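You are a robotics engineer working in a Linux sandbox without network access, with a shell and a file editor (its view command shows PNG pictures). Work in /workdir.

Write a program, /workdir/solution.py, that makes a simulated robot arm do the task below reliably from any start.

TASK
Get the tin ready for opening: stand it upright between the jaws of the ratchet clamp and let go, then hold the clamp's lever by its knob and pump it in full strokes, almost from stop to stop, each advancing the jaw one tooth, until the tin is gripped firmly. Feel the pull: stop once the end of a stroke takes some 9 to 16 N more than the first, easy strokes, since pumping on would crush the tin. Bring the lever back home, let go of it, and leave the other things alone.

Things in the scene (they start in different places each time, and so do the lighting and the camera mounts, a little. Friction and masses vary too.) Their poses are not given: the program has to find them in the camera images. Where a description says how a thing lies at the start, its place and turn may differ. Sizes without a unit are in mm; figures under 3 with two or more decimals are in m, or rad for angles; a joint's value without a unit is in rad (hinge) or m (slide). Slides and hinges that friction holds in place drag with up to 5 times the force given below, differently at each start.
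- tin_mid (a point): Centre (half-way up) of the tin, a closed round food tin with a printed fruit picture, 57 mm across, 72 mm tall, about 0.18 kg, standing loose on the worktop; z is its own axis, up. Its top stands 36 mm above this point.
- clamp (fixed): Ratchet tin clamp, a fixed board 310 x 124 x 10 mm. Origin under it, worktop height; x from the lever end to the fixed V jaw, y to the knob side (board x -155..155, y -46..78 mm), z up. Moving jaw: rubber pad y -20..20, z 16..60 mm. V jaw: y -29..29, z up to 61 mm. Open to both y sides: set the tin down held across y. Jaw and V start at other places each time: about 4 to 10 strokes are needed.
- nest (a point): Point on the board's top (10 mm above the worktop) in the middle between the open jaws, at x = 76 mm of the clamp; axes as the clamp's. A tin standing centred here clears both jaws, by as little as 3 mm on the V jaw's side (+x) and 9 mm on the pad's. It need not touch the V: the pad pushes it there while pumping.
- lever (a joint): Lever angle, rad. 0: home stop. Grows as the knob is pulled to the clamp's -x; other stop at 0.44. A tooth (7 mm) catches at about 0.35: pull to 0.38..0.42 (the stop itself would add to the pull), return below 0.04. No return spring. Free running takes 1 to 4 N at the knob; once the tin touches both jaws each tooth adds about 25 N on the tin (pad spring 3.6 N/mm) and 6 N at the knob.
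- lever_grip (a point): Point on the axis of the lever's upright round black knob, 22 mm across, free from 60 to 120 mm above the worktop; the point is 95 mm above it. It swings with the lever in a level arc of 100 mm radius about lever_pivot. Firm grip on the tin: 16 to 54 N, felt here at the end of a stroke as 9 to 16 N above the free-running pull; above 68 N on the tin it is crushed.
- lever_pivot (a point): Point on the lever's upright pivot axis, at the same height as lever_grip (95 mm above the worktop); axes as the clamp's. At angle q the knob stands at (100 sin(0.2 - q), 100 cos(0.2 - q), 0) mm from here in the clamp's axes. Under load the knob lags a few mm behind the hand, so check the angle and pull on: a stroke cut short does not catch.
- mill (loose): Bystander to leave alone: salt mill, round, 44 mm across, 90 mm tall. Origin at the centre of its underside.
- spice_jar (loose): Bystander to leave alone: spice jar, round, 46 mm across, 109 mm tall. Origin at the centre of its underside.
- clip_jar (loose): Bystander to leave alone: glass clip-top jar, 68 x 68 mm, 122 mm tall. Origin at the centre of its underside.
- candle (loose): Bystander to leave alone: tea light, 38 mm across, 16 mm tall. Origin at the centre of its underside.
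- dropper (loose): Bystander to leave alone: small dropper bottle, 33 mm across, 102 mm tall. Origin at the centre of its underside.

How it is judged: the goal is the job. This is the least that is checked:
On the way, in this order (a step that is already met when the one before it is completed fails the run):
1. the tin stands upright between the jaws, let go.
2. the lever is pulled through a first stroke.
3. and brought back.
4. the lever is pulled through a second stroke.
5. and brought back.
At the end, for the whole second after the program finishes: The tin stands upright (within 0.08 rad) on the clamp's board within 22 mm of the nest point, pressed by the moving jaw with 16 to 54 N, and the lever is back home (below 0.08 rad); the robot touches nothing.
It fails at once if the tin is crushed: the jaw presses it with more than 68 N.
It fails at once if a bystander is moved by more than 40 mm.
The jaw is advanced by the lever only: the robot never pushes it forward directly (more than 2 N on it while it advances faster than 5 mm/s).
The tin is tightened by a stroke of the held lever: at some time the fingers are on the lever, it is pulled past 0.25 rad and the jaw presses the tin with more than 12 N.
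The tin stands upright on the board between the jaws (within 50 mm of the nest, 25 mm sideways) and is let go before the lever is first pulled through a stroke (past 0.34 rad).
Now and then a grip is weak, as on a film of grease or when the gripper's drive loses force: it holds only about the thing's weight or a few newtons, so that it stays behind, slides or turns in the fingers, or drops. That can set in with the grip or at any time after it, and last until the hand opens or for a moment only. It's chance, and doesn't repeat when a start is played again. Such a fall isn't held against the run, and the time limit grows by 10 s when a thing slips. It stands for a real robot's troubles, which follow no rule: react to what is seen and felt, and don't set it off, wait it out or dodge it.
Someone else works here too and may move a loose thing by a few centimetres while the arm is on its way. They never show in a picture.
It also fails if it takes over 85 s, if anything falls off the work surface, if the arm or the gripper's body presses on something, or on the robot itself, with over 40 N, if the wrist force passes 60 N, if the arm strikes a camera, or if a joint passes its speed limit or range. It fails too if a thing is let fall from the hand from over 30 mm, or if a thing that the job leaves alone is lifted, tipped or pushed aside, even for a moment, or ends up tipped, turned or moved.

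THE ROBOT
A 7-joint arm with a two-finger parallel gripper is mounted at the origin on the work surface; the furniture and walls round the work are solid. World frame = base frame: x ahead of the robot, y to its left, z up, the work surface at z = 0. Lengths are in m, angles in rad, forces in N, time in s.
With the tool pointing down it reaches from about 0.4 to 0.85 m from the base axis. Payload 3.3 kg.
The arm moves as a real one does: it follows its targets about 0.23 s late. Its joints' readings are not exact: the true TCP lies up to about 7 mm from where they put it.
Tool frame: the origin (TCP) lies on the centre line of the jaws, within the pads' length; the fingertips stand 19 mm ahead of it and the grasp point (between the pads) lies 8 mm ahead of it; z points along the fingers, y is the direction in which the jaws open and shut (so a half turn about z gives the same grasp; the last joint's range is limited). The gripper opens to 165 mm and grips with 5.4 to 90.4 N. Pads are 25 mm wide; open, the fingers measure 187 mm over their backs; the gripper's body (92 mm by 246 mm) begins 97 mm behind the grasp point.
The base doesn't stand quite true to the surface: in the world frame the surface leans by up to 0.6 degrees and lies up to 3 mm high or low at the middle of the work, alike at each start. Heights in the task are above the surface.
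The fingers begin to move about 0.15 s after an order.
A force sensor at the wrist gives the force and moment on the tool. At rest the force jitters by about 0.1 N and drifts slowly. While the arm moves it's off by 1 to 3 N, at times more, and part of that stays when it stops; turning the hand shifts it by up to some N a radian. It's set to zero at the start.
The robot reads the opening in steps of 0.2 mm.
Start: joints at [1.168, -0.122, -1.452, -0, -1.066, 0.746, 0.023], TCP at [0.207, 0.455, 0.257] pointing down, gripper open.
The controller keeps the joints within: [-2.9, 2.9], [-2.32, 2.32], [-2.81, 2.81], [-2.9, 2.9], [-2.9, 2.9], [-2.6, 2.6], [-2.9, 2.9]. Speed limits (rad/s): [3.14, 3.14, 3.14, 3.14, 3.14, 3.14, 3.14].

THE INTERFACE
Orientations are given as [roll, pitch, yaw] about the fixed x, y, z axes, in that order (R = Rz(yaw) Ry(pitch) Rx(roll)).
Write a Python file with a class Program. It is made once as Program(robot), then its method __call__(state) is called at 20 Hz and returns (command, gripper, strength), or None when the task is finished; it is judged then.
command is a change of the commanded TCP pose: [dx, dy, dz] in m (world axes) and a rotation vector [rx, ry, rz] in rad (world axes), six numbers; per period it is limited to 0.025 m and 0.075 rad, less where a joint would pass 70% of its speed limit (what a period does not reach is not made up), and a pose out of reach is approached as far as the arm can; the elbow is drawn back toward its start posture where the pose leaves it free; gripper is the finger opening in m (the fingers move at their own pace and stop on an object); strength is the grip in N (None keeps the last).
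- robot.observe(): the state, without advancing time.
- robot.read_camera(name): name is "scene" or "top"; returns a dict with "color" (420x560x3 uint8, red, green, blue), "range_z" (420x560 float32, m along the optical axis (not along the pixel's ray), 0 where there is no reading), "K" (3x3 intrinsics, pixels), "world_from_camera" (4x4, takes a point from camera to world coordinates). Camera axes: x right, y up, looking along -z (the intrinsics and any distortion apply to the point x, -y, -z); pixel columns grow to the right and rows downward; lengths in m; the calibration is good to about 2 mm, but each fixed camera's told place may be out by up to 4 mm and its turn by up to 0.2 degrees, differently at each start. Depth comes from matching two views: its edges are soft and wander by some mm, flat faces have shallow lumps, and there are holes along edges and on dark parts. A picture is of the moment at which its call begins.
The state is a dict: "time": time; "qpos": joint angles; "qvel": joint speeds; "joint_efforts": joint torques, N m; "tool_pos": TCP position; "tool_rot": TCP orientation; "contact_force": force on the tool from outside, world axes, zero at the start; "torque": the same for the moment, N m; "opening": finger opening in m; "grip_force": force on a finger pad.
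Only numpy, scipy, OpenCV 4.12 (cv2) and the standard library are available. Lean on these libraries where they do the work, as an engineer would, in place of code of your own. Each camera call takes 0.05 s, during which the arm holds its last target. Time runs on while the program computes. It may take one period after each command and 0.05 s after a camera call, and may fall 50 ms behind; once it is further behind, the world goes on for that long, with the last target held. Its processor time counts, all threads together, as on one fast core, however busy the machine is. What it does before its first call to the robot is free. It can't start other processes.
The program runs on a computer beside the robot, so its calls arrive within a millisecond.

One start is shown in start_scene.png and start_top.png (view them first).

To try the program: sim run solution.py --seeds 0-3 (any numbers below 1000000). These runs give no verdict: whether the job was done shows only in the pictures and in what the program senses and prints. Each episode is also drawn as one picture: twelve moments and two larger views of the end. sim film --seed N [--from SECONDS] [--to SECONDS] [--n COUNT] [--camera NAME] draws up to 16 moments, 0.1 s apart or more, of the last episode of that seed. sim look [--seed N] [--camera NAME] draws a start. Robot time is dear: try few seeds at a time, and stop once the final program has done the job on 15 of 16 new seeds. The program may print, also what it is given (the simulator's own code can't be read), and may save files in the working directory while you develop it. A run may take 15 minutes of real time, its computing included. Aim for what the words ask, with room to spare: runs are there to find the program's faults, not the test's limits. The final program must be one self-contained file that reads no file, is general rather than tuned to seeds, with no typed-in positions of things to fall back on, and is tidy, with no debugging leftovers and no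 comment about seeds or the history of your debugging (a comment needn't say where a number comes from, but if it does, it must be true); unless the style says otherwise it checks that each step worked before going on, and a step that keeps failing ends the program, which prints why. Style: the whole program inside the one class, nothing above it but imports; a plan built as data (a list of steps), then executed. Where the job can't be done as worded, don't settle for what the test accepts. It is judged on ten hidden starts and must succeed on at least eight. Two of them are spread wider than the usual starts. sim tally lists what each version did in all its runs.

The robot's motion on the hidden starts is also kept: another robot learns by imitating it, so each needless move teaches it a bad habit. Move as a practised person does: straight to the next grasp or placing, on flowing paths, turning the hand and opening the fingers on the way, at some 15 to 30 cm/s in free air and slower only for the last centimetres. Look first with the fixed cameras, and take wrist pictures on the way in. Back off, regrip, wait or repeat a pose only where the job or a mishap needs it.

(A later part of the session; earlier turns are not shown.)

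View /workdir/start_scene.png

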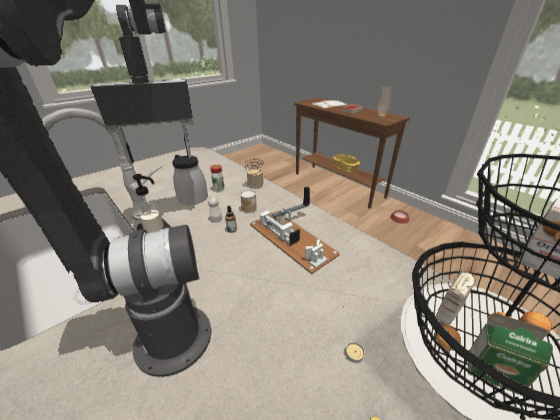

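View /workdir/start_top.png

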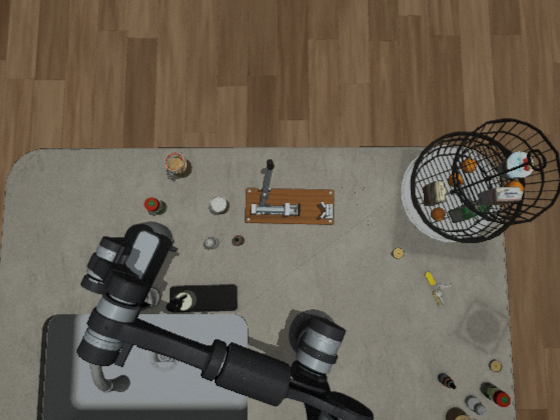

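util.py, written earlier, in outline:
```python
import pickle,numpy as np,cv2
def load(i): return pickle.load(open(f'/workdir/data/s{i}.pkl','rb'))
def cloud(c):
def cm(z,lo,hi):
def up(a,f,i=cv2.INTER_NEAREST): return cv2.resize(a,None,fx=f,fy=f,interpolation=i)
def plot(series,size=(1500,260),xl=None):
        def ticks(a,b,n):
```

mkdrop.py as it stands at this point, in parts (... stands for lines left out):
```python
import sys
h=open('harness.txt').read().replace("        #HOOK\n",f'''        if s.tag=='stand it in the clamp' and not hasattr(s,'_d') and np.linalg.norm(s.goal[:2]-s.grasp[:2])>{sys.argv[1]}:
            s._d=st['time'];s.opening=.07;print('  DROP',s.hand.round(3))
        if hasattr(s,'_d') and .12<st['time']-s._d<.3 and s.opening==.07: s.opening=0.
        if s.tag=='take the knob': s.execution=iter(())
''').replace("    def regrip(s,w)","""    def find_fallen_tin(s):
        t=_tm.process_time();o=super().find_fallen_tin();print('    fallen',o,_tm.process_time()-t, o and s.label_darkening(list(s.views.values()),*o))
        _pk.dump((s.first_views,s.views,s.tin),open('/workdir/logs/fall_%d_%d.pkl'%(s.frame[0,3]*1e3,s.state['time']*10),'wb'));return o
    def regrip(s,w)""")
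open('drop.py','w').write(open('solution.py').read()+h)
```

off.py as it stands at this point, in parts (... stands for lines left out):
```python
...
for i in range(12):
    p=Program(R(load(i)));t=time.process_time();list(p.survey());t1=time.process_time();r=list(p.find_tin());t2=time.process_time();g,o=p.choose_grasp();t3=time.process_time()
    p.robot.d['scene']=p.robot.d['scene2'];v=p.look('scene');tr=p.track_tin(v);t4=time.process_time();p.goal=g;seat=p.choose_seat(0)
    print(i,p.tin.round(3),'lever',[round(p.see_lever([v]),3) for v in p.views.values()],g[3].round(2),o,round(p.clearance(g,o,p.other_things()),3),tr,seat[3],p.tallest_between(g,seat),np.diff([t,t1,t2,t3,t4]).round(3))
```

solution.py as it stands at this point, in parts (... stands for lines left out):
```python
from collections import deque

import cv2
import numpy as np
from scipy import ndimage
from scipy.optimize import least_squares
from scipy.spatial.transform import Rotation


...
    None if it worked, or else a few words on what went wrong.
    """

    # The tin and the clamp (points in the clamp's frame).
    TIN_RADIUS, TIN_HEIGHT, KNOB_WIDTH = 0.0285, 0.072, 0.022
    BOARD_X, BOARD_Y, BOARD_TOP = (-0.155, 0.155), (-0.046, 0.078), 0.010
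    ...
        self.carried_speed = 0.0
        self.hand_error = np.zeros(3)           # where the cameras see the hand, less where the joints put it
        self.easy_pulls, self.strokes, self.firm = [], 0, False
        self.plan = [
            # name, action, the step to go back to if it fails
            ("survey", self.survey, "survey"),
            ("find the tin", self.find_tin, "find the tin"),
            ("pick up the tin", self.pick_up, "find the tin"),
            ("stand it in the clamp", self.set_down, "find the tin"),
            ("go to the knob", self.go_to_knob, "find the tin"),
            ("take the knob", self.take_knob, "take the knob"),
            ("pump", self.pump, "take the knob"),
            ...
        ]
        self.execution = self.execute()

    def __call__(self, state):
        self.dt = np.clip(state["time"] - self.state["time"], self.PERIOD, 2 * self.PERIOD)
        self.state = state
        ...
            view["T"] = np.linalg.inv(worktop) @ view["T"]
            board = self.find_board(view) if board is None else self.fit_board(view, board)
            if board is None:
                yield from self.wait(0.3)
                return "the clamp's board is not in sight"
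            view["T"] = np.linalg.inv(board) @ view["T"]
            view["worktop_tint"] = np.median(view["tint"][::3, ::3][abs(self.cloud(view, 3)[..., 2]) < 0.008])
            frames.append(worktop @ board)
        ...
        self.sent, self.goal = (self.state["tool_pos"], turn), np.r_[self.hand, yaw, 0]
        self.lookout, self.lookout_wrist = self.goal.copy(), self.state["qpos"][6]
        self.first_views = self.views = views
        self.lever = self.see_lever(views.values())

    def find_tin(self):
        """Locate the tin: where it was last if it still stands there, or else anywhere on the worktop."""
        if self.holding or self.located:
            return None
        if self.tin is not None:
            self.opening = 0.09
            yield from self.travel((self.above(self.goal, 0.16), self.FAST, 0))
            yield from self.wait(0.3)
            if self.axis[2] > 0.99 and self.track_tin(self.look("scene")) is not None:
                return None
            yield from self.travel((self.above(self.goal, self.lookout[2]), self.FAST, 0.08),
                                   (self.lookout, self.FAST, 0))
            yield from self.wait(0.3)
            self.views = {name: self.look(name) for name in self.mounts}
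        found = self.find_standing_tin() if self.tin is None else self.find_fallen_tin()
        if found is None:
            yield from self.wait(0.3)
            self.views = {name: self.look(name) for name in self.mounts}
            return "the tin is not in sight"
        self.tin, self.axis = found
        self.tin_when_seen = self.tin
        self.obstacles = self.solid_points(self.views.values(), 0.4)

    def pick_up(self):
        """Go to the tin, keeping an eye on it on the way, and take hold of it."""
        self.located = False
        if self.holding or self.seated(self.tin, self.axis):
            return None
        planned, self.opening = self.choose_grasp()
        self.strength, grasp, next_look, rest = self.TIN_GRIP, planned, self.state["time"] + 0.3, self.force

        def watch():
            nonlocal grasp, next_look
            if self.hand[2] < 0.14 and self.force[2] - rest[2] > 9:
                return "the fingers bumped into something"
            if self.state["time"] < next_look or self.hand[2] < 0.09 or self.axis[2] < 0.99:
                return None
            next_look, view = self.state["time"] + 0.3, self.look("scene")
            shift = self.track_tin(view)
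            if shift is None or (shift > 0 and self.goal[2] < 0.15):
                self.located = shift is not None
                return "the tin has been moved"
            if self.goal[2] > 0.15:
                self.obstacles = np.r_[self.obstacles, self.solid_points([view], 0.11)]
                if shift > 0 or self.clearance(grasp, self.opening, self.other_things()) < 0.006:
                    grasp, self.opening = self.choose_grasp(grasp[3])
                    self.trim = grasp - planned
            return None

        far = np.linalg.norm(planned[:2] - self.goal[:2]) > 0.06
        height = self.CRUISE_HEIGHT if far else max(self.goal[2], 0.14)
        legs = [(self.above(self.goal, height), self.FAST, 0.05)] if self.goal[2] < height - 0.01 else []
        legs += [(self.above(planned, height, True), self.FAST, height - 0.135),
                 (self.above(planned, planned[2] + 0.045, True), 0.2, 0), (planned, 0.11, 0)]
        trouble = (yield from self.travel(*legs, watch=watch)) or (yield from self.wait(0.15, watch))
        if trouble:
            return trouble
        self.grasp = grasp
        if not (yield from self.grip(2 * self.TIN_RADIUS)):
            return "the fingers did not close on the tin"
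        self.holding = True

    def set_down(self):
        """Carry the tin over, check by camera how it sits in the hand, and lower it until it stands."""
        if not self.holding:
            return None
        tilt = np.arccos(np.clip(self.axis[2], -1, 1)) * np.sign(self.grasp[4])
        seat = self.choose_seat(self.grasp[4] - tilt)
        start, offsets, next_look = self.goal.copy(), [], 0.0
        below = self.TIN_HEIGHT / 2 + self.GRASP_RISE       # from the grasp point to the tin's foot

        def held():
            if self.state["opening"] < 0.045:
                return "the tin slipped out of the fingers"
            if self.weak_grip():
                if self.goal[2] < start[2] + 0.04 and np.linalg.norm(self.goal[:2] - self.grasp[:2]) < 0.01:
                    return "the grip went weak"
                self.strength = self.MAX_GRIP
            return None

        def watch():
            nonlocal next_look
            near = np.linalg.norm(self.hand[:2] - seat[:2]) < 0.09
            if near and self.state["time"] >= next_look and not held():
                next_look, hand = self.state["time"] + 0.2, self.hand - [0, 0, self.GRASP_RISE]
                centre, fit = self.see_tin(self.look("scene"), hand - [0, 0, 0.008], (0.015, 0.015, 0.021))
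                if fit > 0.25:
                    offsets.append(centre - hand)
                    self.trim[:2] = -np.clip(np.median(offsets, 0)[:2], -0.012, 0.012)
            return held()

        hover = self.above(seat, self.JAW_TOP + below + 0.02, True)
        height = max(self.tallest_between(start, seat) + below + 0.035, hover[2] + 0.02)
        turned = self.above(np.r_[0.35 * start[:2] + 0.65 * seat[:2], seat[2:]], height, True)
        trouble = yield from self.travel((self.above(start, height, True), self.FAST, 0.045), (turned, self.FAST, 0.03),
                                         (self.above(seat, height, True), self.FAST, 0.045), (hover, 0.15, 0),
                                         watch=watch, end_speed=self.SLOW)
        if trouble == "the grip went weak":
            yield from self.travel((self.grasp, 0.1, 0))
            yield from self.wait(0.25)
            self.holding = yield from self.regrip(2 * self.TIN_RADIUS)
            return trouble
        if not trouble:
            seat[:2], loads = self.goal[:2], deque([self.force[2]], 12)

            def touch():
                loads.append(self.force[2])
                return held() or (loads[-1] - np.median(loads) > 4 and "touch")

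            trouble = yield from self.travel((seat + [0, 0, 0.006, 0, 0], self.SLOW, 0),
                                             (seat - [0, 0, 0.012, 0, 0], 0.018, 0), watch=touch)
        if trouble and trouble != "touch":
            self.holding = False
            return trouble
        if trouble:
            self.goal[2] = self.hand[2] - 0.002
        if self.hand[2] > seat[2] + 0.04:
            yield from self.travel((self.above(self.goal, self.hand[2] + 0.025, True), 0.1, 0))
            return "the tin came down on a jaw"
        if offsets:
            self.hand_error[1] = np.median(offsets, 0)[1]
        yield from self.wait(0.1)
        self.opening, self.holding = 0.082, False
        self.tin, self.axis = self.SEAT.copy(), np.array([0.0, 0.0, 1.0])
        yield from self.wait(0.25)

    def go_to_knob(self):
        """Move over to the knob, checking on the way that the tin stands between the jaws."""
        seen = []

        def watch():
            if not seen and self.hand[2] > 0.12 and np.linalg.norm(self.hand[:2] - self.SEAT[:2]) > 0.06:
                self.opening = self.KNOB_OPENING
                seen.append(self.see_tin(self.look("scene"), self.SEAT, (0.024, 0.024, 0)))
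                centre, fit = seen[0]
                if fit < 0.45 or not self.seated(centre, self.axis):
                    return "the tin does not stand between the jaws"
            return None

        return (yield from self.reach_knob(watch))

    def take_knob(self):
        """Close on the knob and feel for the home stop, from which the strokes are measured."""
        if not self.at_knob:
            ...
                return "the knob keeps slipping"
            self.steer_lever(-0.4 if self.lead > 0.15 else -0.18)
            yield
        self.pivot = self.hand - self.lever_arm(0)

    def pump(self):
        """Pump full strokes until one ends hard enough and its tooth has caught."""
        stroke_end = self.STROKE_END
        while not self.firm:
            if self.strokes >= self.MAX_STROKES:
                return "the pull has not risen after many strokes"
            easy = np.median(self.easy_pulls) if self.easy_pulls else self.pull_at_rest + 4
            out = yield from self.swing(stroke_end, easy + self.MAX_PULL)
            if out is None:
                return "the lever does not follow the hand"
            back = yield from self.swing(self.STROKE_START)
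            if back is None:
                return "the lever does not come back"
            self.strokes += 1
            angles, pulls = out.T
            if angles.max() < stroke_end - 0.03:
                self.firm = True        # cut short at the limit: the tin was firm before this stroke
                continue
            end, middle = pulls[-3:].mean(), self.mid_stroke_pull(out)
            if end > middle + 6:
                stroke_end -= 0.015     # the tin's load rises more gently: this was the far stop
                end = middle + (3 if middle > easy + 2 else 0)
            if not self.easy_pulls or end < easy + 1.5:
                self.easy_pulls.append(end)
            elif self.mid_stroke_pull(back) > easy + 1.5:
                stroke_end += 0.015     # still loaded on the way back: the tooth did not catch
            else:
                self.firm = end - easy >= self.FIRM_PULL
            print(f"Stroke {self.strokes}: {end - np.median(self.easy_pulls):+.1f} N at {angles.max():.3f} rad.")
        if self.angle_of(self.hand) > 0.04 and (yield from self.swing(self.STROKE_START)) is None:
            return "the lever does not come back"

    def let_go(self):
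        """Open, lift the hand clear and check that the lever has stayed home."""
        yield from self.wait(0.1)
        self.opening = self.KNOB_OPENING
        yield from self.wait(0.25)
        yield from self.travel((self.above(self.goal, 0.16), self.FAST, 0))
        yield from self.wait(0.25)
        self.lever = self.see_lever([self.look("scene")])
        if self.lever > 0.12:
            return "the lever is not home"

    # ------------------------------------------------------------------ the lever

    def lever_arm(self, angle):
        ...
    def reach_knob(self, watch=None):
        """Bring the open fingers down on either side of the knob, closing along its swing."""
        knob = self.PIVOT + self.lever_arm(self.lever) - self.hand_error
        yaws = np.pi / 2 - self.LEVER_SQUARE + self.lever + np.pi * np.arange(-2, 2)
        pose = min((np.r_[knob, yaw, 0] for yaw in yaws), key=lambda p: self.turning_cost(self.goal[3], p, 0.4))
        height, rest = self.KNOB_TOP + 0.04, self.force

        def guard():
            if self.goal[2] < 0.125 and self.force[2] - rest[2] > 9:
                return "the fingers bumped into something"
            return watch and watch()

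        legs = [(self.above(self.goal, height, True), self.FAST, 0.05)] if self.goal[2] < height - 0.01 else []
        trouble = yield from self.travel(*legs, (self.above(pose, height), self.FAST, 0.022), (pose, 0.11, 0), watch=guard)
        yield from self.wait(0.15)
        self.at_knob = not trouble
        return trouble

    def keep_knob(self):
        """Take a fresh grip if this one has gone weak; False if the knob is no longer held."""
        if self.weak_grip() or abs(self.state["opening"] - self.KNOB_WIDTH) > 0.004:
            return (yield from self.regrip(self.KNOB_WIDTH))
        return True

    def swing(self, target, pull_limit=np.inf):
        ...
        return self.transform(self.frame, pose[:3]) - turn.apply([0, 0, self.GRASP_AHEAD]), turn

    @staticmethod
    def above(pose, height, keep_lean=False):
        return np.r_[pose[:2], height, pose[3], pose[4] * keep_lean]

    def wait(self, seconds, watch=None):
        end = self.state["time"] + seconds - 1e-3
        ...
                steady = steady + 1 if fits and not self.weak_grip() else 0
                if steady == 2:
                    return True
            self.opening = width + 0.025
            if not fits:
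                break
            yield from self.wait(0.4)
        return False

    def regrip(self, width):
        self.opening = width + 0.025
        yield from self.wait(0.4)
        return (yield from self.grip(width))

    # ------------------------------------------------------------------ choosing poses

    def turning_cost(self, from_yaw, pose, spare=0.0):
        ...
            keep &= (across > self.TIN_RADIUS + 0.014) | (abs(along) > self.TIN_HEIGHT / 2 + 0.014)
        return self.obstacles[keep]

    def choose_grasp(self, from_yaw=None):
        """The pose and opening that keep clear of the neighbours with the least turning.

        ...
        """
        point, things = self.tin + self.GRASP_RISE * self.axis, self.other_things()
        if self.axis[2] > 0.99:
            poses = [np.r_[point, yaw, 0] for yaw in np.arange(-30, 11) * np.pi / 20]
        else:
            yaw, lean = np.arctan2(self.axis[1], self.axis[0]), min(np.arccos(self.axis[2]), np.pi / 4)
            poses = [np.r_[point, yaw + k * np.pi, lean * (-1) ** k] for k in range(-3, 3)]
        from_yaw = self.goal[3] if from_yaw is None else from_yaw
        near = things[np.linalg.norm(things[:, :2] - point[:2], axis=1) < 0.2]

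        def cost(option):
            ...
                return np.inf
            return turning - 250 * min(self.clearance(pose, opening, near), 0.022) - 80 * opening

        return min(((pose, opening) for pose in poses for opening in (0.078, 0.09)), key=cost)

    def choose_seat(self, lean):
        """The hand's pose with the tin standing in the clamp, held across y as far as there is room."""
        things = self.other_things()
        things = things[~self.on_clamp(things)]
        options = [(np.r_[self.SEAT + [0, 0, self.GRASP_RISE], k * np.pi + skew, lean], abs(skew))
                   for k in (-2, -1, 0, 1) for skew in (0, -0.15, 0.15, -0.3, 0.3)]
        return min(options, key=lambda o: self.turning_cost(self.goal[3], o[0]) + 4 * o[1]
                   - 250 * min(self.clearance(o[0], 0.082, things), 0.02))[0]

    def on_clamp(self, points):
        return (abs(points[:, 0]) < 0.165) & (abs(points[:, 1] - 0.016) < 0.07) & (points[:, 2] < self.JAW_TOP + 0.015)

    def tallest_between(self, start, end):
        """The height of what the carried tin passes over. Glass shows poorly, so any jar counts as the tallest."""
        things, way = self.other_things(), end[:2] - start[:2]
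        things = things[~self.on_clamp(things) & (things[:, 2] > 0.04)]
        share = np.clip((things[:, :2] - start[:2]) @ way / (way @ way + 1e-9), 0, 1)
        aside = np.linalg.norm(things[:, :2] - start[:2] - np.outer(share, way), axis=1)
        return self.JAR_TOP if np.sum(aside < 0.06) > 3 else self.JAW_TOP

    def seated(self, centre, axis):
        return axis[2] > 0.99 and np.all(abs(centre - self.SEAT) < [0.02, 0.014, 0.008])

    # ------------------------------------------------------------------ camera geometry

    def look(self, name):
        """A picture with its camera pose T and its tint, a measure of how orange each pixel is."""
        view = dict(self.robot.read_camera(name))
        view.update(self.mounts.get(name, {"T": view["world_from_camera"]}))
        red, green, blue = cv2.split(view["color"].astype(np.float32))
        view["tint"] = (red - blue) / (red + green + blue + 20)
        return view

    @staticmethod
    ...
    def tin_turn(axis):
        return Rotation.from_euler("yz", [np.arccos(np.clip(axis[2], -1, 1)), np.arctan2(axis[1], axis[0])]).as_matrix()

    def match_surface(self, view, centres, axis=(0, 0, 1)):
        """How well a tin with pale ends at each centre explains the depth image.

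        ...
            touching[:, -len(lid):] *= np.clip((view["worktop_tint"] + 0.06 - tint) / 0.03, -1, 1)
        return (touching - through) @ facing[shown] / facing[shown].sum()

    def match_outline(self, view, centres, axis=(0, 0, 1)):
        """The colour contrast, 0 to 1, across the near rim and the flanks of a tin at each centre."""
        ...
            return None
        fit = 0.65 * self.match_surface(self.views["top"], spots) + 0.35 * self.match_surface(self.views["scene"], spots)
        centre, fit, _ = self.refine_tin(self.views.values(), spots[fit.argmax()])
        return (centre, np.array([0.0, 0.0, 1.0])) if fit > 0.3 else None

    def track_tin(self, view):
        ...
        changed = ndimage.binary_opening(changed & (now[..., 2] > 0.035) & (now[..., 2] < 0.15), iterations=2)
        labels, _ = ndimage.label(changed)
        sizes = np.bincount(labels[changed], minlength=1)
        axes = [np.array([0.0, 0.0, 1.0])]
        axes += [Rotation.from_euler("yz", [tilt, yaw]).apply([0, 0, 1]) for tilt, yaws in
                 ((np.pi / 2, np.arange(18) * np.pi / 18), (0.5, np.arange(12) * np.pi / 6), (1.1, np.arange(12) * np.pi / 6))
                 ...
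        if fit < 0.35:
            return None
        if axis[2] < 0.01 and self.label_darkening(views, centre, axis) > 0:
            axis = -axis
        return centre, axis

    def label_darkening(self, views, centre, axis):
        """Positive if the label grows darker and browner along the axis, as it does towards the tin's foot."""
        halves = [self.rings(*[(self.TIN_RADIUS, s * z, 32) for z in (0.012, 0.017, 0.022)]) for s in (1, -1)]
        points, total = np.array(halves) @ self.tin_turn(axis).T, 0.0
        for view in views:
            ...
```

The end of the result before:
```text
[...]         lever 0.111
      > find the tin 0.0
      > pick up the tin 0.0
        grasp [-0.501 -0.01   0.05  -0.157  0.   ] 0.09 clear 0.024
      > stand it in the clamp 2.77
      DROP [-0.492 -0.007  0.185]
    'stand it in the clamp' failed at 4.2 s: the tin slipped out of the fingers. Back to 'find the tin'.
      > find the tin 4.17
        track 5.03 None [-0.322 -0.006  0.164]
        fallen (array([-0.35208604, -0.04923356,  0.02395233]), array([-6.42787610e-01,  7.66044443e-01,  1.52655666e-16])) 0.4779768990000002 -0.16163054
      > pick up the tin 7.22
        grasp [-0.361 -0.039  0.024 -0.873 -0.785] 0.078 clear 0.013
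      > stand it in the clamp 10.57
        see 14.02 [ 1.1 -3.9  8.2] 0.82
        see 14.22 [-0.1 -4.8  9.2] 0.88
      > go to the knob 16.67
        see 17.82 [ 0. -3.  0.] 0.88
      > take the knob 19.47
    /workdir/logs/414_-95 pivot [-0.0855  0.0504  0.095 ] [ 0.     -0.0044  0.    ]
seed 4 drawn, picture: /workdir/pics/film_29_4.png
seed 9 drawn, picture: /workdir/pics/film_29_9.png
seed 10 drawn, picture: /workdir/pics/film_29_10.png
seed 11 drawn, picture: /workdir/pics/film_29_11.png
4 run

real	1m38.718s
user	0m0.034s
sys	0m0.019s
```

```bash
cd /workdir; sim film --seed 11 --from 3.8 --to 18.5 --n 16; cat > v12.py <<'E'
from util import *
from solution import Program
import glob
p=Program.__new__(Program);rows=[]
for f in sorted(glob.glob('logs/fall*')):
    a,b,tin=pickle.load(open(f,'rb'));p.first_views,p.views,p.tin=a,b,tin;o=p.find_fallen_tin();print(f,o)
    if o is None: continue
    c,ax=o;r=[]
    for v,cc in [(b['top'],c),(b['scene'],c)]:
        T=np.linalg.inv(v['T']);K=v['K']
        def uv(x):x=p.transform(T,x);return np.array([K[0,2]-K[0,0]*x[0]/x[2],K[1,2]+K[1,1]*x[1]/x[2]])
        u=uv(cc).astype(int);im=up(v['color'][u[1]-20:u[1]+20,u[0]-20:u[0]+20,::-1],6,cv2.INTER_CUBIC);e=(uv(cc+ax*.036)-u+20.5)*6;cv2.circle(im,e.astype(int),3,(0,0,255));cv2.circle(im,((uv(cc)-u+20.5)*6).astype(int),3,(255,0,0));r.append(im)
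    rows.append(np.vstack(r))
cv2.imwrite('t.png',np.hstack(rows))
E
python3 v12.py
```

View /workdir/t.png

View /workdir/pics/film_29_4.png

```text
picture: /workdir/pics/part_0_11.png
logs/fall_414_72.pkl (array([-0.35208604, -0.04923356,  0.02395233]), array([-6.42787610e-01,  7.66044443e-01,  1.52655666e-16]))
logs/fall_475_73.pkl (array([-0.21754525, -0.10601203,  0.02792614]), array([-7.66044443e-01,  6.42787610e-01,  1.66533454e-16]))
logs/fall_516_72.pkl (array([-0.33654597, -0.09177667,  0.02779626]), array([0., 0., 1.]))
```

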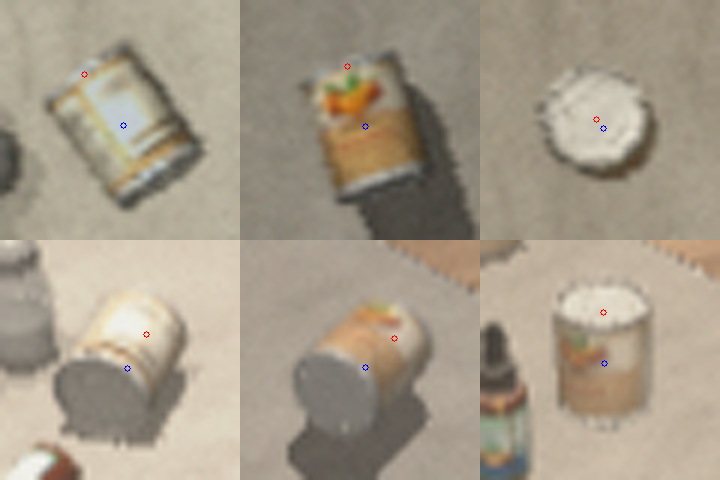

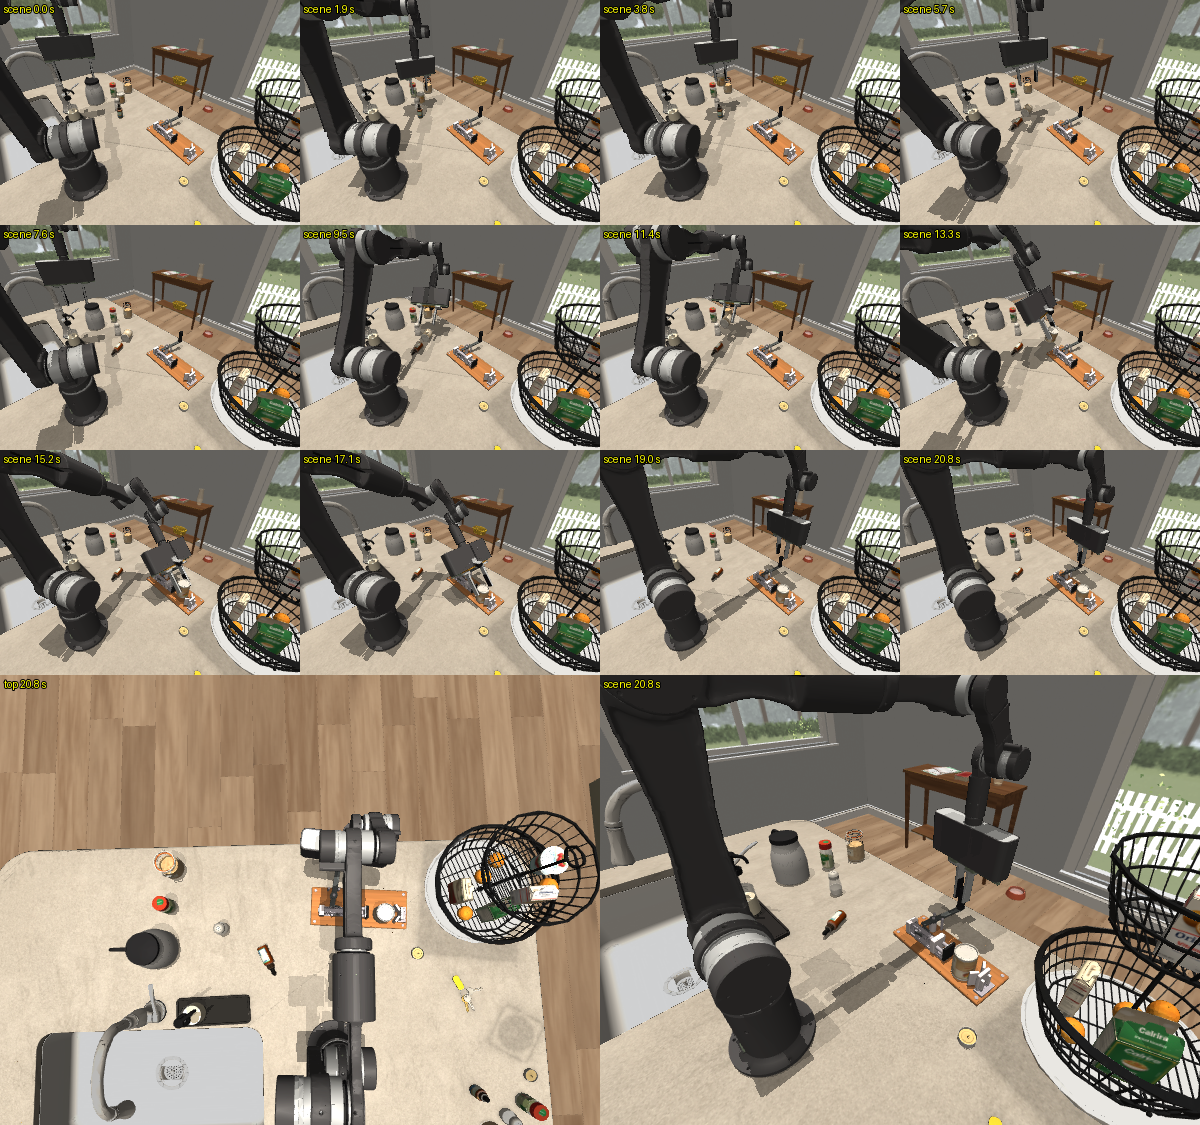

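```bash
cd /workdir; python3 - <<'E'
s=open('solution.py').read()
def rep(a,b):
    global s
    assert s.count(a)==1,(s.count(a),a)
    s=s.replace(a,b)
def between(a,b,new):
    global s
    i=s.index(a);j=s.index(b,i);s=s[:i]+new+s[j:]
between("    # The tin and the clamp (points","        self.plan = [",'''    # The tin, the clamp (points in its own frame) and the tallest bystander.
    TIN_RADIUS, TIN_HEIGHT, KNOB_WIDTH = 0.0285, 0.072, 0.022
    BOARD_X, BOARD_Y, BOARD_TOP = (-0.155, 0.155), (-0.046, 0.078), 0.010
    JAW_TOP, KNOB_TOP, JAR_TOP = 0.061, 0.120, 0.122
    SEAT = np.array([0.072, 0.0, 0.046])        # the tin's centre, a little to the pad's side of the nest
    PIVOT = np.array([-0.0855, 0.046, 0.095])
    LEVER_LENGTH, LEVER_SQUARE = 0.100, 0.2     # at the latter angle the lever points along y
    UP = np.array([0.0, 0.0, 1.0])
    # The hand and its motion.
    PERIOD, GRASP_AHEAD, GRASP_RISE = 0.05, 0.008, 0.014
    FAST, SLOW, ACCELERATION, METRES_PER_RAD = 0.26, 0.06, 0.7, 0.2
    CRUISE_HEIGHT, CLEAR_HEIGHT, WRIST_RANGE = 0.23, 0.16, 2.6
    TIN_GRIP, KNOB_GRIP, MAX_GRIP = 25.0, 45.0, 90.0
    NARROW_OPENING, WIDE_OPENING, KNOB_OPENING = 0.078, 0.090, 0.052
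    # The pumping. Pulls are in N at the knob, above the easy strokes. A tooth adds 6 N, so
    # a stroke just short of 9 N counts as firm: one more would bring the tin near its limit.
    STROKE_START, STROKE_END, FIRM_PULL, MAX_PULL = 0.012, 0.408, 8.3, 16.0
    MAX_STROKES, MAX_TRIES = 13, 4

    def __init__(self, robot):
        self.robot, self.state, self.dt = robot, robot.observe(), self.PERIOD
        self.opening, self.strength = self.state["opening"], self.TIN_GRIP
        self.frame, self.mounts = None, {}      # the clamp in the world, the cameras in the clamp's frame
        self.tin = self.axis = None
        self.located = self.holding = self.at_knob = self.firm = False
        self.carried_speed = 0.0
        self.seat_shift = np.zeros(3)           # away from a jaw that the tin has touched
        self.hand_error = np.zeros(3)           # where the camera sees the hand, less where the joints put it
        self.easy_pulls, self.strokes = [], 0
''')
between("    def find_tin(self)","    def take_knob(self)",'''    def find_tin(self):
        """Locate the tin; after a mishap, near its last place if it stands there, or else from the lookout."""
        if self.holding or self.located:
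            return None
        if self.tin is not None:
            self.opening = self.NARROW_OPENING
            yield from self.rise_clear()
            view = self.look("scene")
            if self.axis[2] > 0.99 and self.track_tin(view) is not None and self.refine_tin([view], self.tin)[1] > 0.45:
                self.located = True
                return None
            yield from self.travel((self.above(self.goal, self.lookout[2]), self.FAST, 0.08), (self.lookout, self.FAST, 0))
            yield from self.wait(0.3)
            self.views = {name: self.look(name) for name in self.mounts}
        found = self.find_standing_tin() if self.tin is None else self.find_fallen_tin()
        if found is None:
            yield from self.wait(0.3)
            self.views = {name: self.look(name) for name in self.mounts}
            return "the tin is not in sight"
        self.tin, self.axis = found
        self.tin_when_seen, self.located = self.tin, True
        self.obstacles = self.solid_points(self.views.values(), 0.4)
        return None

    def pick_up(self):
        """Go to the tin, keeping an eye on it on the way, and take hold of it."""
        if self.holding or self.seated(self.tin, self.axis):
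            return None
        planned, self.opening = self.choose_grasp(self.goal[3])
        self.grasp, self.strength, self.located = planned, self.TIN_GRIP, False
        next_look, rest = self.state["time"] + 0.3, self.force

        def watch():
            nonlocal next_look
            if self.hand[2] < 0.14 and self.force[2] - rest[2] > 9:
                return "the fingers bumped into something"
            if self.state["time"] < next_look or self.hand[2] < 0.09 or self.axis[2] < 0.99:
                return None
            next_look, view = self.state["time"] + 0.3, self.look("scene")
            shift = self.track_tin(view)
            if shift is None or (shift > 0 and self.goal[2] < 0.15):
                self.located = shift is not None
                return "the tin has been moved"
            if self.goal[2] > 0.15:
                self.obstacles = np.r_[self.obstacles, self.solid_points([view], 0.11)]
                if shift > 0 or self.clearance(self.grasp, self.opening, self.other_things()) < 0.006:
                    self.grasp, self.opening = self.choose_grasp(self.grasp[3])
                    self.trim = self.grasp - planned
            return None

        far = np.linalg.norm(planned[:2] - self.goal[:2]) > 0.06
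        height = self.CRUISE_HEIGHT if far else max(self.goal[2], 0.14)
        legs = [(self.above(self.goal, height), self.FAST, 0.05)] if self.goal[2] < height - 0.005 else []
        legs += [(self.above(planned, height), self.FAST, height - 0.135),
                 (self.above(planned, planned[2] + 0.045), 0.2, 0), (planned, 0.11, 0)]
        trouble = (yield from self.travel(*legs, watch=watch)) or (yield from self.wait(0.15, watch))
        if trouble:
            return trouble
        self.holding = yield from self.grip(2 * self.TIN_RADIUS)
        return None if self.holding else "the fingers did not close on the tin"

    def carry(self):
        """Bring the tin over the jaws, upright, correcting by camera for how it sits in the hand."""
        if not self.holding:
            return None
        tilt = np.arccos(np.clip(self.axis[2], -1, 1)) * np.sign(self.grasp[4])
        self.seat, self.sag = self.choose_seat(self.grasp[4] - tilt), 0.0
        offsets, next_look = [], 0.0

        def watch():
            nonlocal next_look
            if self.weak_grip() and np.all(abs(self.goal[:3] - self.grasp[:3]) < [0.01, 0.01, 0.04]):
                return "the grip went weak"
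            if self.state["time"] >= next_look and np.linalg.norm(self.hand[:2] - self.seat[:2]) < 0.09:
                next_look, expected = self.state["time"] + 0.2, self.hand - self.GRASP_RISE * self.UP
                centre, fit = self.see_tin(self.look("scene"), expected - 0.012 * self.UP, (0.016, 0.016, 0.02))
                if fit > 0.25:
                    offsets.append(centre - expected)
                    x, y, z = np.median(offsets, 0)
                    self.hand_error[1], self.sag = np.clip(y, -0.01, 0.01), max(0, -z - 0.008)
                    self.trim[:3] = -np.clip(x, -0.014, 0.014), -self.hand_error[1], self.sag
            return self.check_hold()

        foot = self.TIN_HEIGHT / 2 + self.GRASP_RISE
        via, tallest = self.choose_route(self.goal[:2], self.seat[:2])
        hover, height = self.above(self.seat, self.JAW_TOP + foot + 0.02), tallest + foot + 0.035
        trouble = yield from self.travel((self.above(self.goal, height), self.FAST, 0.045),
                                         (np.r_[via, height, self.seat[3:]], self.FAST, 0.08),
                                         (self.above(self.seat, height), self.FAST, 0.045), (hover, 0.15, 0),
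                                         watch=watch, end_speed=self.SLOW)
        if trouble == "the grip went weak":
            yield from self.travel((self.grasp, self.SLOW, 0), watch=self.touch_watch())
            yield from self.wait(0.2)
            self.opening = self.NARROW_OPENING
            yield from self.wait(0.35)
            yield from self.travel((self.grasp, 0.11, 0))
            self.holding = yield from self.grip(2 * self.TIN_RADIUS)
        return trouble

    def set_down(self):
        """Lower the tin until it is felt to stand, and let go."""
        if not self.holding:
            return None
        level, touch, rest = self.seat[2] + self.sag, self.touch_watch(), self.state["torque"]
        ending = yield from self.travel((self.above(self.goal, level + 0.006), self.SLOW, 0),
                                        (self.above(self.goal, self.seat[2] - 0.012), 0.018, 0),
                                        watch=lambda: self.check_hold() or touch())
        if not self.holding:
            return ending
        if ending:
            self.goal[2] = self.hand[2] - 0.002
        if self.hand[2] > level + 0.02:
            away = np.cross((self.state["torque"] - rest) @ self.frame[:3, :3], self.UP)
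            self.seat_shift = self.seat_shift + 0.007 * away / (np.linalg.norm(away) + 1e-9)
            return "the tin came down on a jaw"
        yield from self.wait(0.1)
        self.opening, self.holding = self.NARROW_OPENING, False
        self.tin, self.axis = self.SEAT, self.UP
        yield from self.wait(0.25)
        return None

    def go_to_knob(self):
        """Move over to the knob, checking on the way that the tin stands between the jaws."""
        def watch():
            if self.hand[2] < 0.12 or np.linalg.norm(self.hand[:2] - self.SEAT[:2]) < 0.06:
                return None
            self.opening = self.KNOB_OPENING
            if not self.located:
                centre, fit = self.see_tin(self.look("scene"), self.SEAT, (0.024, 0.024, 0))
                self.located = fit > 0.45 and self.seated(centre, self.UP)
            return None if self.located else "the tin does not stand between the jaws"

        trouble = yield from self.reach_knob(watch)
        return None if self.located else trouble

''')
rep('''            ("stand it in the clamp", self.set_down, "find the tin"),
''','''            ("carry it to the clamp", self.carry, "find the tin"),
            ("stand it between the jaws", self.set_down, "find the tin"),
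''')
rep('''            yield from self.wait(0.3)
            yield from self.travel((self.above(self.goal, 0.16), self.FAST, 0))
            yield from self.wait(0.3)
            self.lever''','''            yield from self.wait(0.3)
            yield from self.rise_clear()
            self.lever''')
rep("        self.pivot = self.hand - self.lever_arm(0)\n","        self.pivot = self.hand - self.lever_arm(0)\n        return None\n")
rep("        self.lever = self.see_lever(views.values())\n","        self.lever = self.see_lever(views.values())\n        return None\n")
between("    def pump(self)","    # ------------------------------------------------------------------ the lever",'''    def pump(self):
        """Pump full strokes until one ends hard enough and its tooth has caught."""
        stroke_end, last_stroke = self.STROKE_END, self.strokes + self.MAX_STROKES
        while not self.firm:
            if self.strokes == last_stroke:
                return "the pull has not risen after many strokes"
            easy = np.median(self.easy_pulls) if self.easy_pulls else self.pull_at_rest + 4
            out = yield from self.swing(stroke_end, easy + self.MAX_PULL)
            if out is None:
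                return "the lever does not follow the hand"
            back = yield from self.swing(self.STROKE_START)
            if back is None:
                return "the lever does not come back"
            self.strokes += 1
            reached, end, middle = out[-1, 0], out[-3:, 1].mean(), self.mid_stroke_pull(out)
            if reached > 0.3 and end > middle + 7:      # the tin's load rises more gently than this
                if reached < 0.37:
                    return "the far stop came too early"
                stroke_end, end = reached - 0.012, middle + (3 if middle > easy + 2 else 0)
            if not self.easy_pulls or end < easy + 1.5:
                self.easy_pulls.append(end)
            elif reached < stroke_end - 0.015:          # cut short at the limit: the tin was firm already
                self.firm = True
            elif self.mid_stroke_pull(back) > easy + 1.5:   # still loaded on the way back: no tooth caught
                stroke_end += 0.015
            else:
                self.firm = end - easy >= self.FIRM_PULL
            print(f"Stroke {self.strokes}: {end - np.median(self.easy_pulls):+.1f} N at {reached:.3f} rad.")
        return None

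    def let_go(self):
        """Open, lift the hand clear and check that the lever has stayed home."""
        yield from self.wait(0.1)
        self.opening = self.KNOB_OPENING
        yield from self.wait(0.25)
        yield from self.rise_clear()
        self.lever = self.see_lever([self.look("scene")])
        return None if self.lever < 0.1 else "the lever is not home"

''')
rep("np.pi * np.arange(-2, 2)","np.pi * np.arange(-2, 3)")
rep("height, rest = self.KNOB_TOP + 0.04, self.force","height, rest = self.CLEAR_HEIGHT, self.force")
rep("if self.goal[2] < 0.125 and self.force[2] - rest[2] > 9:","if self.goal[2] < self.KNOB_TOP + 0.01 and self.force[2] - rest[2] > 9:")
rep("(self.above(self.goal, height, True), self.FAST, 0.05)","(self.above(self.goal, height), self.FAST, 0.05)")
rep('''        yield from self.wait(0.15)
        self.at_knob = not trouble
''','''        self.at_knob = not trouble
        if self.at_knob:
            yield from self.wait(0.15)
''')
rep('''            return (yield from self.regrip(self.KNOB_WIDTH))
''','''            self.opening = self.KNOB_WIDTH + 0.025
            yield from self.wait(0.4)
            return (yield from self.grip(self.KNOB_WIDTH))
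''')
rep('''    def above(pose, height, keep_lean=False):
        return np.r_[pose[:2], height, pose[3], pose[4] * keep_lean]
''','''    def above(pose, height):
        return np.r_[pose[:2], height, pose[3:]]

    def rise_clear(self):
        yield from self.travel((self.above(self.goal, max(self.goal[2], self.CLEAR_HEIGHT)), self.FAST, 0))
        yield from self.wait(0.25)
''')
between("    def regrip(self","    # ------------------------------------------------------------------ choosing",'''    def check_hold(self):
        """Notice a lost tin, and squeeze harder on one that is held weakly."""
        if self.state["opening"] < 0.045:
            self.holding = False
            return "the tin slipped out of the fingers"
        if self.weak_grip():
            self.strength = self.MAX_GRIP
        return None

    def touch_watch(self):
        """A watch that stops a descent when the upward force jumps."""
        loads = deque([self.force[2]], 12)

        def watch():
            loads.append(self.force[2])
            return "touch" if loads[-1] - np.median(loads) > 4 else None

        return watch

''')
rep("self.opening = width + 0.025\n            if not fits","self.opening = width + 0.021\n            if not fits")
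rep("def choose_grasp(self, from_yaw=None)","def choose_grasp(self, from_yaw)")
rep("        from_yaw = self.goal[3] if from_yaw is None else from_yaw\n","")
rep("poses = [np.r_[point, yaw, 0] for yaw in np.arange(-30, 11) * np.pi / 20]","step = np.pi / 20\n            poses = [np.r_[point, k * step, 0] for k in round(from_yaw / step) + np.arange(-16, 17)]")
rep("for opening in (0.078, 0.09)), key=cost)","for opening in (self.NARROW_OPENING, self.WIDE_OPENING)), key=cost)")
between("    def choose_seat(self","    def seated(self",'''    def choose_seat(self, lean):
        """The hand's pose with the tin standing in the clamp, held across y as far as there is room."""
        point, things = self.SEAT + self.seat_shift + self.GRASP_RISE * self.UP, self.bystanders()

        def cost(pose):
            return (self.turning_cost(self.goal[3], pose) + 4 * abs(np.sin(pose[3]))
                    - 250 * min(self.clearance(pose, self.NARROW_OPENING, things), 0.02))

        return min((np.r_[point, k * np.pi + skew, lean] for k in range(-2, 3) for skew in (0, -0.15, 0.15, -0.3, 0.3)), key=cost)

    def choose_route(self, start, end):
        """A via point that takes the tin round the tall things if a small bend will do, and the height to clear.

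        Glass shows poorly in depth, so any jar that is passed closely counts as the tallest.
        """
        things = self.bystanders()
        things = things[(things[:, 2] > 0.04) & (np.linalg.norm(things[:, :2] - (start + end) / 2, axis=1) < 0.4), :2]
        things = KDTree(np.r_[things, self.rings((0.01, 0, 8))[:, :2] + (self.PIVOT + self.lever_arm(self.lever))[:2]])
        way, base = end - start, np.linalg.inv(self.frame)[:2, 3]
        aside = np.array([-way[1], way[0]]) / max(np.linalg.norm(way), 0.2)
        outermost = max(np.linalg.norm(start - base), np.linalg.norm(end - base))
        routes = []
        for share, bend in product((0.35, 0.6), (0, -0.03, 0.03, -0.06, 0.06, -0.09, 0.09)):
            via = start + share * way + bend * aside
            if bend == 0 or np.linalg.norm(via - base) < outermost:
                gaps = things.query(np.r_[np.linspace(start, via, 12), np.linspace(via, end, 12)], [4])[0]
                length = np.linalg.norm(via - start) + np.linalg.norm(end - via)
                routes.append((length - 0.001 * share - 3 * min(gaps[3:].min(), 0.07), gaps.min(), via))
        _, gap, via = min(routes, key=lambda route: route[0])
        return via, self.JAR_TOP if gap < 0.06 else self.JAW_TOP

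''')
rep("    def choose_grasp(self",'''    def bystanders(self):
        things = self.other_things()
        x, y, z = things.T
        return things[(abs(x) > 0.165) | (abs(y - np.mean(self.BOARD_Y)) > 0.07) | (z > self.JAW_TOP + 0.015)]

    def choose_grasp(self''')
rep("from collections import deque\n","from collections import deque\nfrom itertools import product\n")
rep("from scipy.spatial.transform","from scipy.spatial import KDTree\nfrom scipy.spatial.transform")
rep("return (centre, np.array([0.0, 0.0, 1.0])) if fit","return (centre, self.UP) if fit")
rep("axes = [np.array([0.0, 0.0, 1.0])]","axes = [self.UP]")
rep('''            axis = -axis
        return centre, axis''','''            axis = -axis
        over_board = abs(centre[0]) < self.BOARD_X[1] and self.BOARD_Y[0] < centre[1] < self.BOARD_Y[1]
        resting = over_board * self.BOARD_TOP + self.TIN_HEIGHT / 2 * axis[2] + self.TIN_RADIUS * np.hypot(*axis[:2])
        if centre[2] < resting + 0.008:
            centre[2] = resting
        return centre, axis''')
s=s.replace("axis=(0, 0, 1)","axis=UP")
open('solution.py','w').write(s)
h=open('harness.txt').read()
i=h.index("    def regrip(s,w)");j=h.index("    def __call__")
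h=h[:i]+'''    def choose_route(s,a,b):
        o=super().choose_route(a,b);d=b-a;print('    route bend',round(float(d[0]*(o[0]-a)[1]-d[1]*(o[0]-a)[0])/np.linalg.norm(d),3),o[1],'seat',s.seat.round(3));return o
    def grip(s,w):
        o=yield from super().grip(w);print('    grip',round(s.state['time'],2),o,s.state['opening']);return o
    def find_fallen_tin(s):
        o=super().find_fallen_tin();print('    fallen',o, o and s.label_darkening(list(s.views.values()),*o))
        _pk.dump((s.first_views,s.views,s.tin),open('/workdir/logs/fall_%d_%d.pkl'%(s.frame[0,3]*1e3,s.state['time']*10),'wb'));return o
'''+h[j:]
h=h.replace("        s._log.append","        #POST\n        s._log.append")
open('harness.txt','w').write(h)
E
sed -i 's/choose_grasp()/choose_grasp(p.goal[3])/; s/p.tallest_between(g,seat)/p.choose_route(g[:2],seat[:2])/; s/.lever.,\[[^]]*\]) *,3) for v in p.views.values()\],//' off.py; OMP_NUM_THREADS=1 python3 off.py
cat > mkdrop.py <<'E'
h=open('harness.txt').read().replace("        #HOOK\n",'''        mode={504:'jaw',507:'jaw',520:'rack',544:'hover',498:'rack',495:'knob',461:'knob'}.get(round(s.frame[0,3]*1e3) if s.frame is not None else 0)
        if mode in('rack','hover') and s.tag.startswith('carry' if mode=='rack' else 'stand') and not hasattr(s,'_d') and s.goal[0]>-.08:
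            s._d=st['time'];s.opening=.07;print('  DROP',s.hand.round(3))
        if hasattr(s,'_d') and .12<st['time']-s._d<.3 and s.opening==.07: s.opening=0.
        if mode=='jaw' and not hasattr(s,'_j'): s._j=1;s.seat_shift=np.array([.02,0,0])
        if mode!='knob' and s.tag=='take the knob': s.execution=iter(())
''').replace("        #POST\n",'''        if out and mode=='knob' and s.tag=='pump':
            if not hasattr(s,'_w') and s.easy_pulls and s.pull>np.median(s.easy_pulls)+8: s._w=1;print('  WEAK',st['time'])
            if getattr(s,'_w',0):
                if s.opening>.03: s._w=0
                else: out=(out[0],out[1],5.4)
''')
open('drop.py','w').write(open('solution.py').read()+h)
E
python3 mkdrop.py;  sim run drop.py --seeds 0,1,2,3,5
```

```text
0 [-0.406 -0.194  0.036] 0.0 0.09 0.032 0.0 0.0 (array([-0.11919582, -0.07742486]), 0.061) [0.141 0.054 0.014 0.019]
1 [-0.258  0.065  0.036] -0.47 0.09 0.038 0.0 0.0 (array([-0.06017196,  0.02612892]), 0.061) [0.09  0.049 0.011 0.015]
2 [-0.472 -0.089  0.036] -0.47 0.09 0.023 0.0 0.0 (array([-0.14558032, -0.03555217]), 0.061) [0.089 0.052 0.011 0.017]
3 [-0.386 -0.049  0.036] -0.47 0.09 0.022 0.0 0.0 (array([-0.11446412,  0.01006971]), 0.061) [0.081 0.052 0.013 0.015]
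4 [-0.499 -0.01   0.036] -0.16 0.09 0.023 0.0 0.0 (array([-0.30004309,  0.05351015]), 0.061) [0.094 0.056 0.017 0.019]
5 [-0.257 -0.083  0.036] 0.0 0.09 0.062 0.0 0.0 (array([-0.0596675 , -0.03329481]), 0.061) [0.084 0.049 0.014 0.019]
6 [-0.291  0.037  0.036] -0.63 0.09 0.053 0.0 0.0 (array([-0.07320571,  0.01489515]), 0.061) [0.093 0.04  0.011 0.019]
7 [-0.245 -0.225  0.036] 0.0 0.09 0.035 0.0 0.0 (array([-0.05466562, -0.09003809]), 0.061) [0.073 0.043 0.008 0.016]
8 [-0.325 -0.015  0.036] -0.31 0.09 0.022 0.0 0.0 (array([-0.0867982 , -0.00611165]), 0.061) [0.087 0.05  0.012 0.014]
9 [-0.469  0.074  0.036] -0.47 0.09 0.04 0.0 0.0 (array([-0.14445437,  0.02968858]), 0.061) [0.081 0.056 0.015 0.017]
10 [-0.418 -0.117  0.036] -0.16 0.09 0.051 0.0 0.0 (array([-0.12407973, -0.04669591]), 0.061) [0.098 0.062 0.011 0.017]
11 [-0.219 -0.219  0.036] 0.0 0.09 0.062 0.0 0.0 (array([-0.04429523, -0.08752521]), 0.061) [0.093 0.056 0.007 0.016]
seed 0: ran (11.03 s, 0.08 s of it while the program computed)
  peaks (forces smoothed over 0.04 s; joint_speed as a share of its limit): {'wrist_N': 52.39, 'joint_speed': 0.18}
  printed:
      > survey 0.0
        lever 0.052
      > find the tin 0.0
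      > pick up the tin 0.0
        grasp [-0.407 -0.192  0.05   0.     0.   ] 0.09 clear 0.03
        grip 3.13 True 0.056916
      > carry it to the clamp 3.13
        route bend 0.0 0.061 seat [0.092 0.    0.06  0.    0.   ]
        see 5.53 [1.2 5.7 7.2] 0.81
        see 5.73 [ 0.7 -0.8  5.9] 0.85
      > stand it between the jaws 5.88
    'stand it between the jaws' failed at 6.4 s: the tin came down on a jaw. Back to 'find the tin'.
      > find the tin 6.43
      > pick up the tin 6.43
      > carry it to the clamp 6.43
        route bend -0.0 0.061 seat [0.099 0.    0.06  0.    0.   ]
        see 6.48 [ 0.6 -0.7  6.8] 0.81
        see 6.68 [-0.  -1.2  6.7] 0.77
        see 6.88 [-0.4 -1.4  5.6] 0.86
      > stand it between the jaws 6.98
    'stand it between the jaws' failed at 7.5 s: the tin came down on a jaw. Back to 'find the tin'.
      > find the tin 7.53
      > pick up the tin 7.53
      > carry it to the clamp 7.53
        route bend 0.0 0.061 seat [0.1   0.007 0.06  0.    0.   ]
        see 7.58 [-0.  -1.3  7. ] 0.81
        see 7.83 [ 0.3 -1.9  7. ] 0.79
        see 8.03 [ 0.9 -1.7  6.9] 0.82
      > stand it between the jaws 8.03
    'stand it between the jaws' failed at 8.6 s: the tin came down on a jaw. Back to 'find the tin'.
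      > find the tin 8.63
      > pick up the tin 8.63
      > carry it to the clamp 8.63
        route bend 0.0 0.061 seat [0.103 0.013 0.06  0.    0.   ]
        see 8.68 [-0.3 -1.2  7.9] 0.81
        see 8.88 [ 0.2 -1.   7.1] 0.83
        see 9.08 [ 0.1 -0.6  7.1] 0.8
      > stand it between the jaws 9.18
    Giving up, 'stand it between the jaws' keeps failing: the tin came down on a jaw.
    /workdir/logs/507_-80 pivot [0. 0. 0.] [ 0.    -0.001  0.   ]
seed 1: ran (13.31 s, 0.06 s of it while the program computed)
  peaks (forces smoothed over 0.04 s; joint_speed as a share of its limit): {'wrist_N': 4.12, 'joint_speed': 0.29}
  printed:
      > survey 0.0
        lever 0.069
      > find the tin 0.0
      > pick up the tin 0.0
        grasp [-0.26   0.067  0.05  -0.471  0.   ] 0.09 clear 0.038
        grip 3.16 True 0.056916
      > carry it to the clamp 3.16
        route bend -0.0 0.061 seat [0.072 0.    0.06  0.    0.   ]
      DROP [-0.139  0.047  0.152]
    'carry it to the clamp' failed at 4.9 s: the tin slipped out of the fingers. Back to 'find the tin'.
      > find the tin 4.86
        track 5.41 None [0.036 0.007 0.161]
        fallen None None
    'find the tin' failed at 8.6 s: the tin is not in sight. Back to 'find the tin'.
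      > find the tin 8.61
        track 9.01 None [-0.401 -0.242  0.25 ]
        fallen None None
    'find the tin' failed at 9.7 s: the tin is not in sight. Back to 'find the tin'.
      > find the tin 9.71
        track 10.11 None [-0.401 -0.242  0.25 ]
        fallen None None
    'find the tin' failed at 10.8 s: the tin is not in sight. Back to 'find the tin'.
      > find the tin 10.81
        track 11.21 None [-0.401 -0.242  0.25 ]
        fallen None None
    Giving up, 'find the tin' keeps failing: the tin is not in sight.
    /workdir/logs/520_109 pivot [0. 0. 0.] [0. 0. 0.]
seed 2: ran (16.49 s, 0.24 s of it while the program computed)
  peaks (forces smoothed over 0.04 s; joint_speed as a share of its limit): {'wrist_N': 5.8, 'joint_speed': 0.26}; upsets: ['tin was moved 19 mm at 1.6 s']
  printed:
      > survey 0.0
        lever 0.037
      > find the tin 0.0
      > pick up the tin 0.0
        grasp [-0.472 -0.089  0.05   0.     0.   ] 0.09 clear 0.022
        track 1.8 0.01972681574794507 [-0.474 -0.094  0.17 ]
    'pick up the tin' failed at 1.8 s: the tin has been moved. Back to 'find the tin'.
      > find the tin 1.8
      > pick up the tin 1.8
        grasp [-0.469 -0.07   0.05   0.     0.   ] 0.09 clear 0.038
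        grip 3.45 True 0.056916
      > carry it to the clamp 3.45
        route bend 0.0 0.061 seat [0.072 0.    0.06  0.    0.   ]
        see 5.9 [ 2.1 -2.   6.4] 0.71
        see 6.15 [ 0.8 -0.1  5.4] 0.73
      > stand it between the jaws 6.25
      DROP [ 0.059 -0.001  0.145]
    'stand it between the jaws' failed at 6.8 s: the tin slipped out of the fingers. Back to 'find the tin'.
      > find the tin 6.75
        track 7.65 None [0.07  0.003 0.161]
        fallen (array([0.06771071, 0.00272385, 0.046     ]), array([0., 0., 1.])) 0.03512826
      > pick up the tin 11.15
      > carry it to the clamp 11.15
      > stand it between the jaws 11.15
      > go to the knob 11.15
      > take the knob 15.14
    /workdir/logs/544_-49 pivot [-0.0855  0.0471  0.095 ] [ 0.     -0.0011  0.    ]
seed 3: ran (20.78 s, 0.28 s of it while the program computed)
  peaks (forces smoothed over 0.04 s; joint_speed as a share of its limit): {'wrist_N': 19.93, 'joint_speed': 0.7}; upsets: ['tin was moved 25 mm at 0.5 s']
  printed:
      > survey 0.0
        lever 0.092
      > find the tin 0.0
      > pick up the tin 0.0
        grasp [-0.387 -0.049  0.05  -0.471  0.   ] 0.09 clear 0.026
        track 0.6 0.023979085278587116 [-0.455 -0.183  0.245]
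        grasp [-0.408 -0.06   0.05  -0.314  0.   ] 0.09 clear 0.025
        grip 2.55 True 0.056544
      > carry it to the clamp 2.55
        route bend 0.03 0.061 seat [0.072 0.    0.06  0.    0.   ]
      DROP [-0.147 -0.002  0.152]
        see 4.8 [-11.   19.   19.6] 0.02
    'carry it to the clamp' failed at 4.8 s: the tin slipped out of the fingers. Back to 'find the tin'.
      > find the tin 4.8
        track 5.3 None [0.039 0.001 0.162]
        fallen (array([-0.37100706, -0.23427424,  0.0285    ]), array([ 5.00000000e-01, -8.66025404e-01, -1.11022302e-16])) -0.04094264
      > pick up the tin 8.45
        grasp [-0.364 -0.246  0.029 -1.047  0.785] 0.09 clear 0.025
        grip 11.43 True 0.056916
      > carry it to the clamp 11.43
        route bend -0.03 0.061 seat [ 0.072  0.     0.06   0.    -0.785]
        see 14.73 [ 3.6 -3.5  8.3] 0.77
        see 14.93 [ 3.4 -3.7  7.1] 0.7
      > stand it between the jaws 14.93
      > go to the knob 16.53
        see 17.68 [-8. -6.  0.] 0.7
      > take the knob 19.43
    /workdir/logs/498_19 pivot [-0.0855  0.0496  0.095 ] [ 0.     -0.0036  0.    ]
seed 5: ran (36.55 s)
  peaks (forces smoothed over 0.04 s; joint_speed as a share of its limit): {'wrist_N': 11.48, 'joint_speed': 0.44}
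  printed:
      > survey 0.0
        lever 0.0
      > find the tin 0.0
      > pick up the tin 0.0
        grasp [-0.255 -0.084  0.05   0.     0.   ] 0.09 clear 0.063
        grip 3.1 True 0.056916
      > carry it to the clamp 3.1
        route bend 0.0 0.061 seat [0.072 0.    0.06  0.    0.   ]
        see 4.75 [-1.9  0.4  7.9] 0.71
        see 4.95 [-2.5  1.4  7.4] 0.76
      > stand it between the jaws 5.1
      > go to the knob 7.15
        see 8.35 [ 0.9 -1.7 -0. ] 0.78
      > take the knob 10.0
        grip 10.4 True 0.021204
      > pump 10.55
    Stroke 1: +0.0 N at 0.397 rad.
    Stroke 2: -0.4 N at 0.398 rad.
    Stroke 3: +0.0 N at 0.399 rad.
    Stroke 4: +0.0 N at 0.397 rad.
    Stroke 5: +0.2 N at 0.397 rad.
    Stroke 6: +0.1 N at 0.398 rad.
    Stroke 7: -0.1 N at 0.398 rad.
    Stroke 8: +5.2 N at 0.398 rad.
      WEAK 30.8
        grip 31.6 True 0.02139
    Stroke 9: +10.8 N at 0.398 rad.
      > let go 33.95
        lever 0.0
    Done: the tin is held firmly after 9 strokes and the lever is home.
    /workdir/logs/495_30 pivot [-0.0888  0.0467  0.0981] [0.     0.0009 0.    ]
seed 0 drawn, picture: /workdir/pics/film_34_0.png
seed 1 drawn, picture: /workdir/pics/film_34_1.png
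seed 2 drawn, picture: /workdir/pics/film_34_2.png
seed 3 drawn, picture: /workdir/pics/film_34_3.png
seed 5 drawn, picture: /workdir/pics/film_34_5.png
5 run
```

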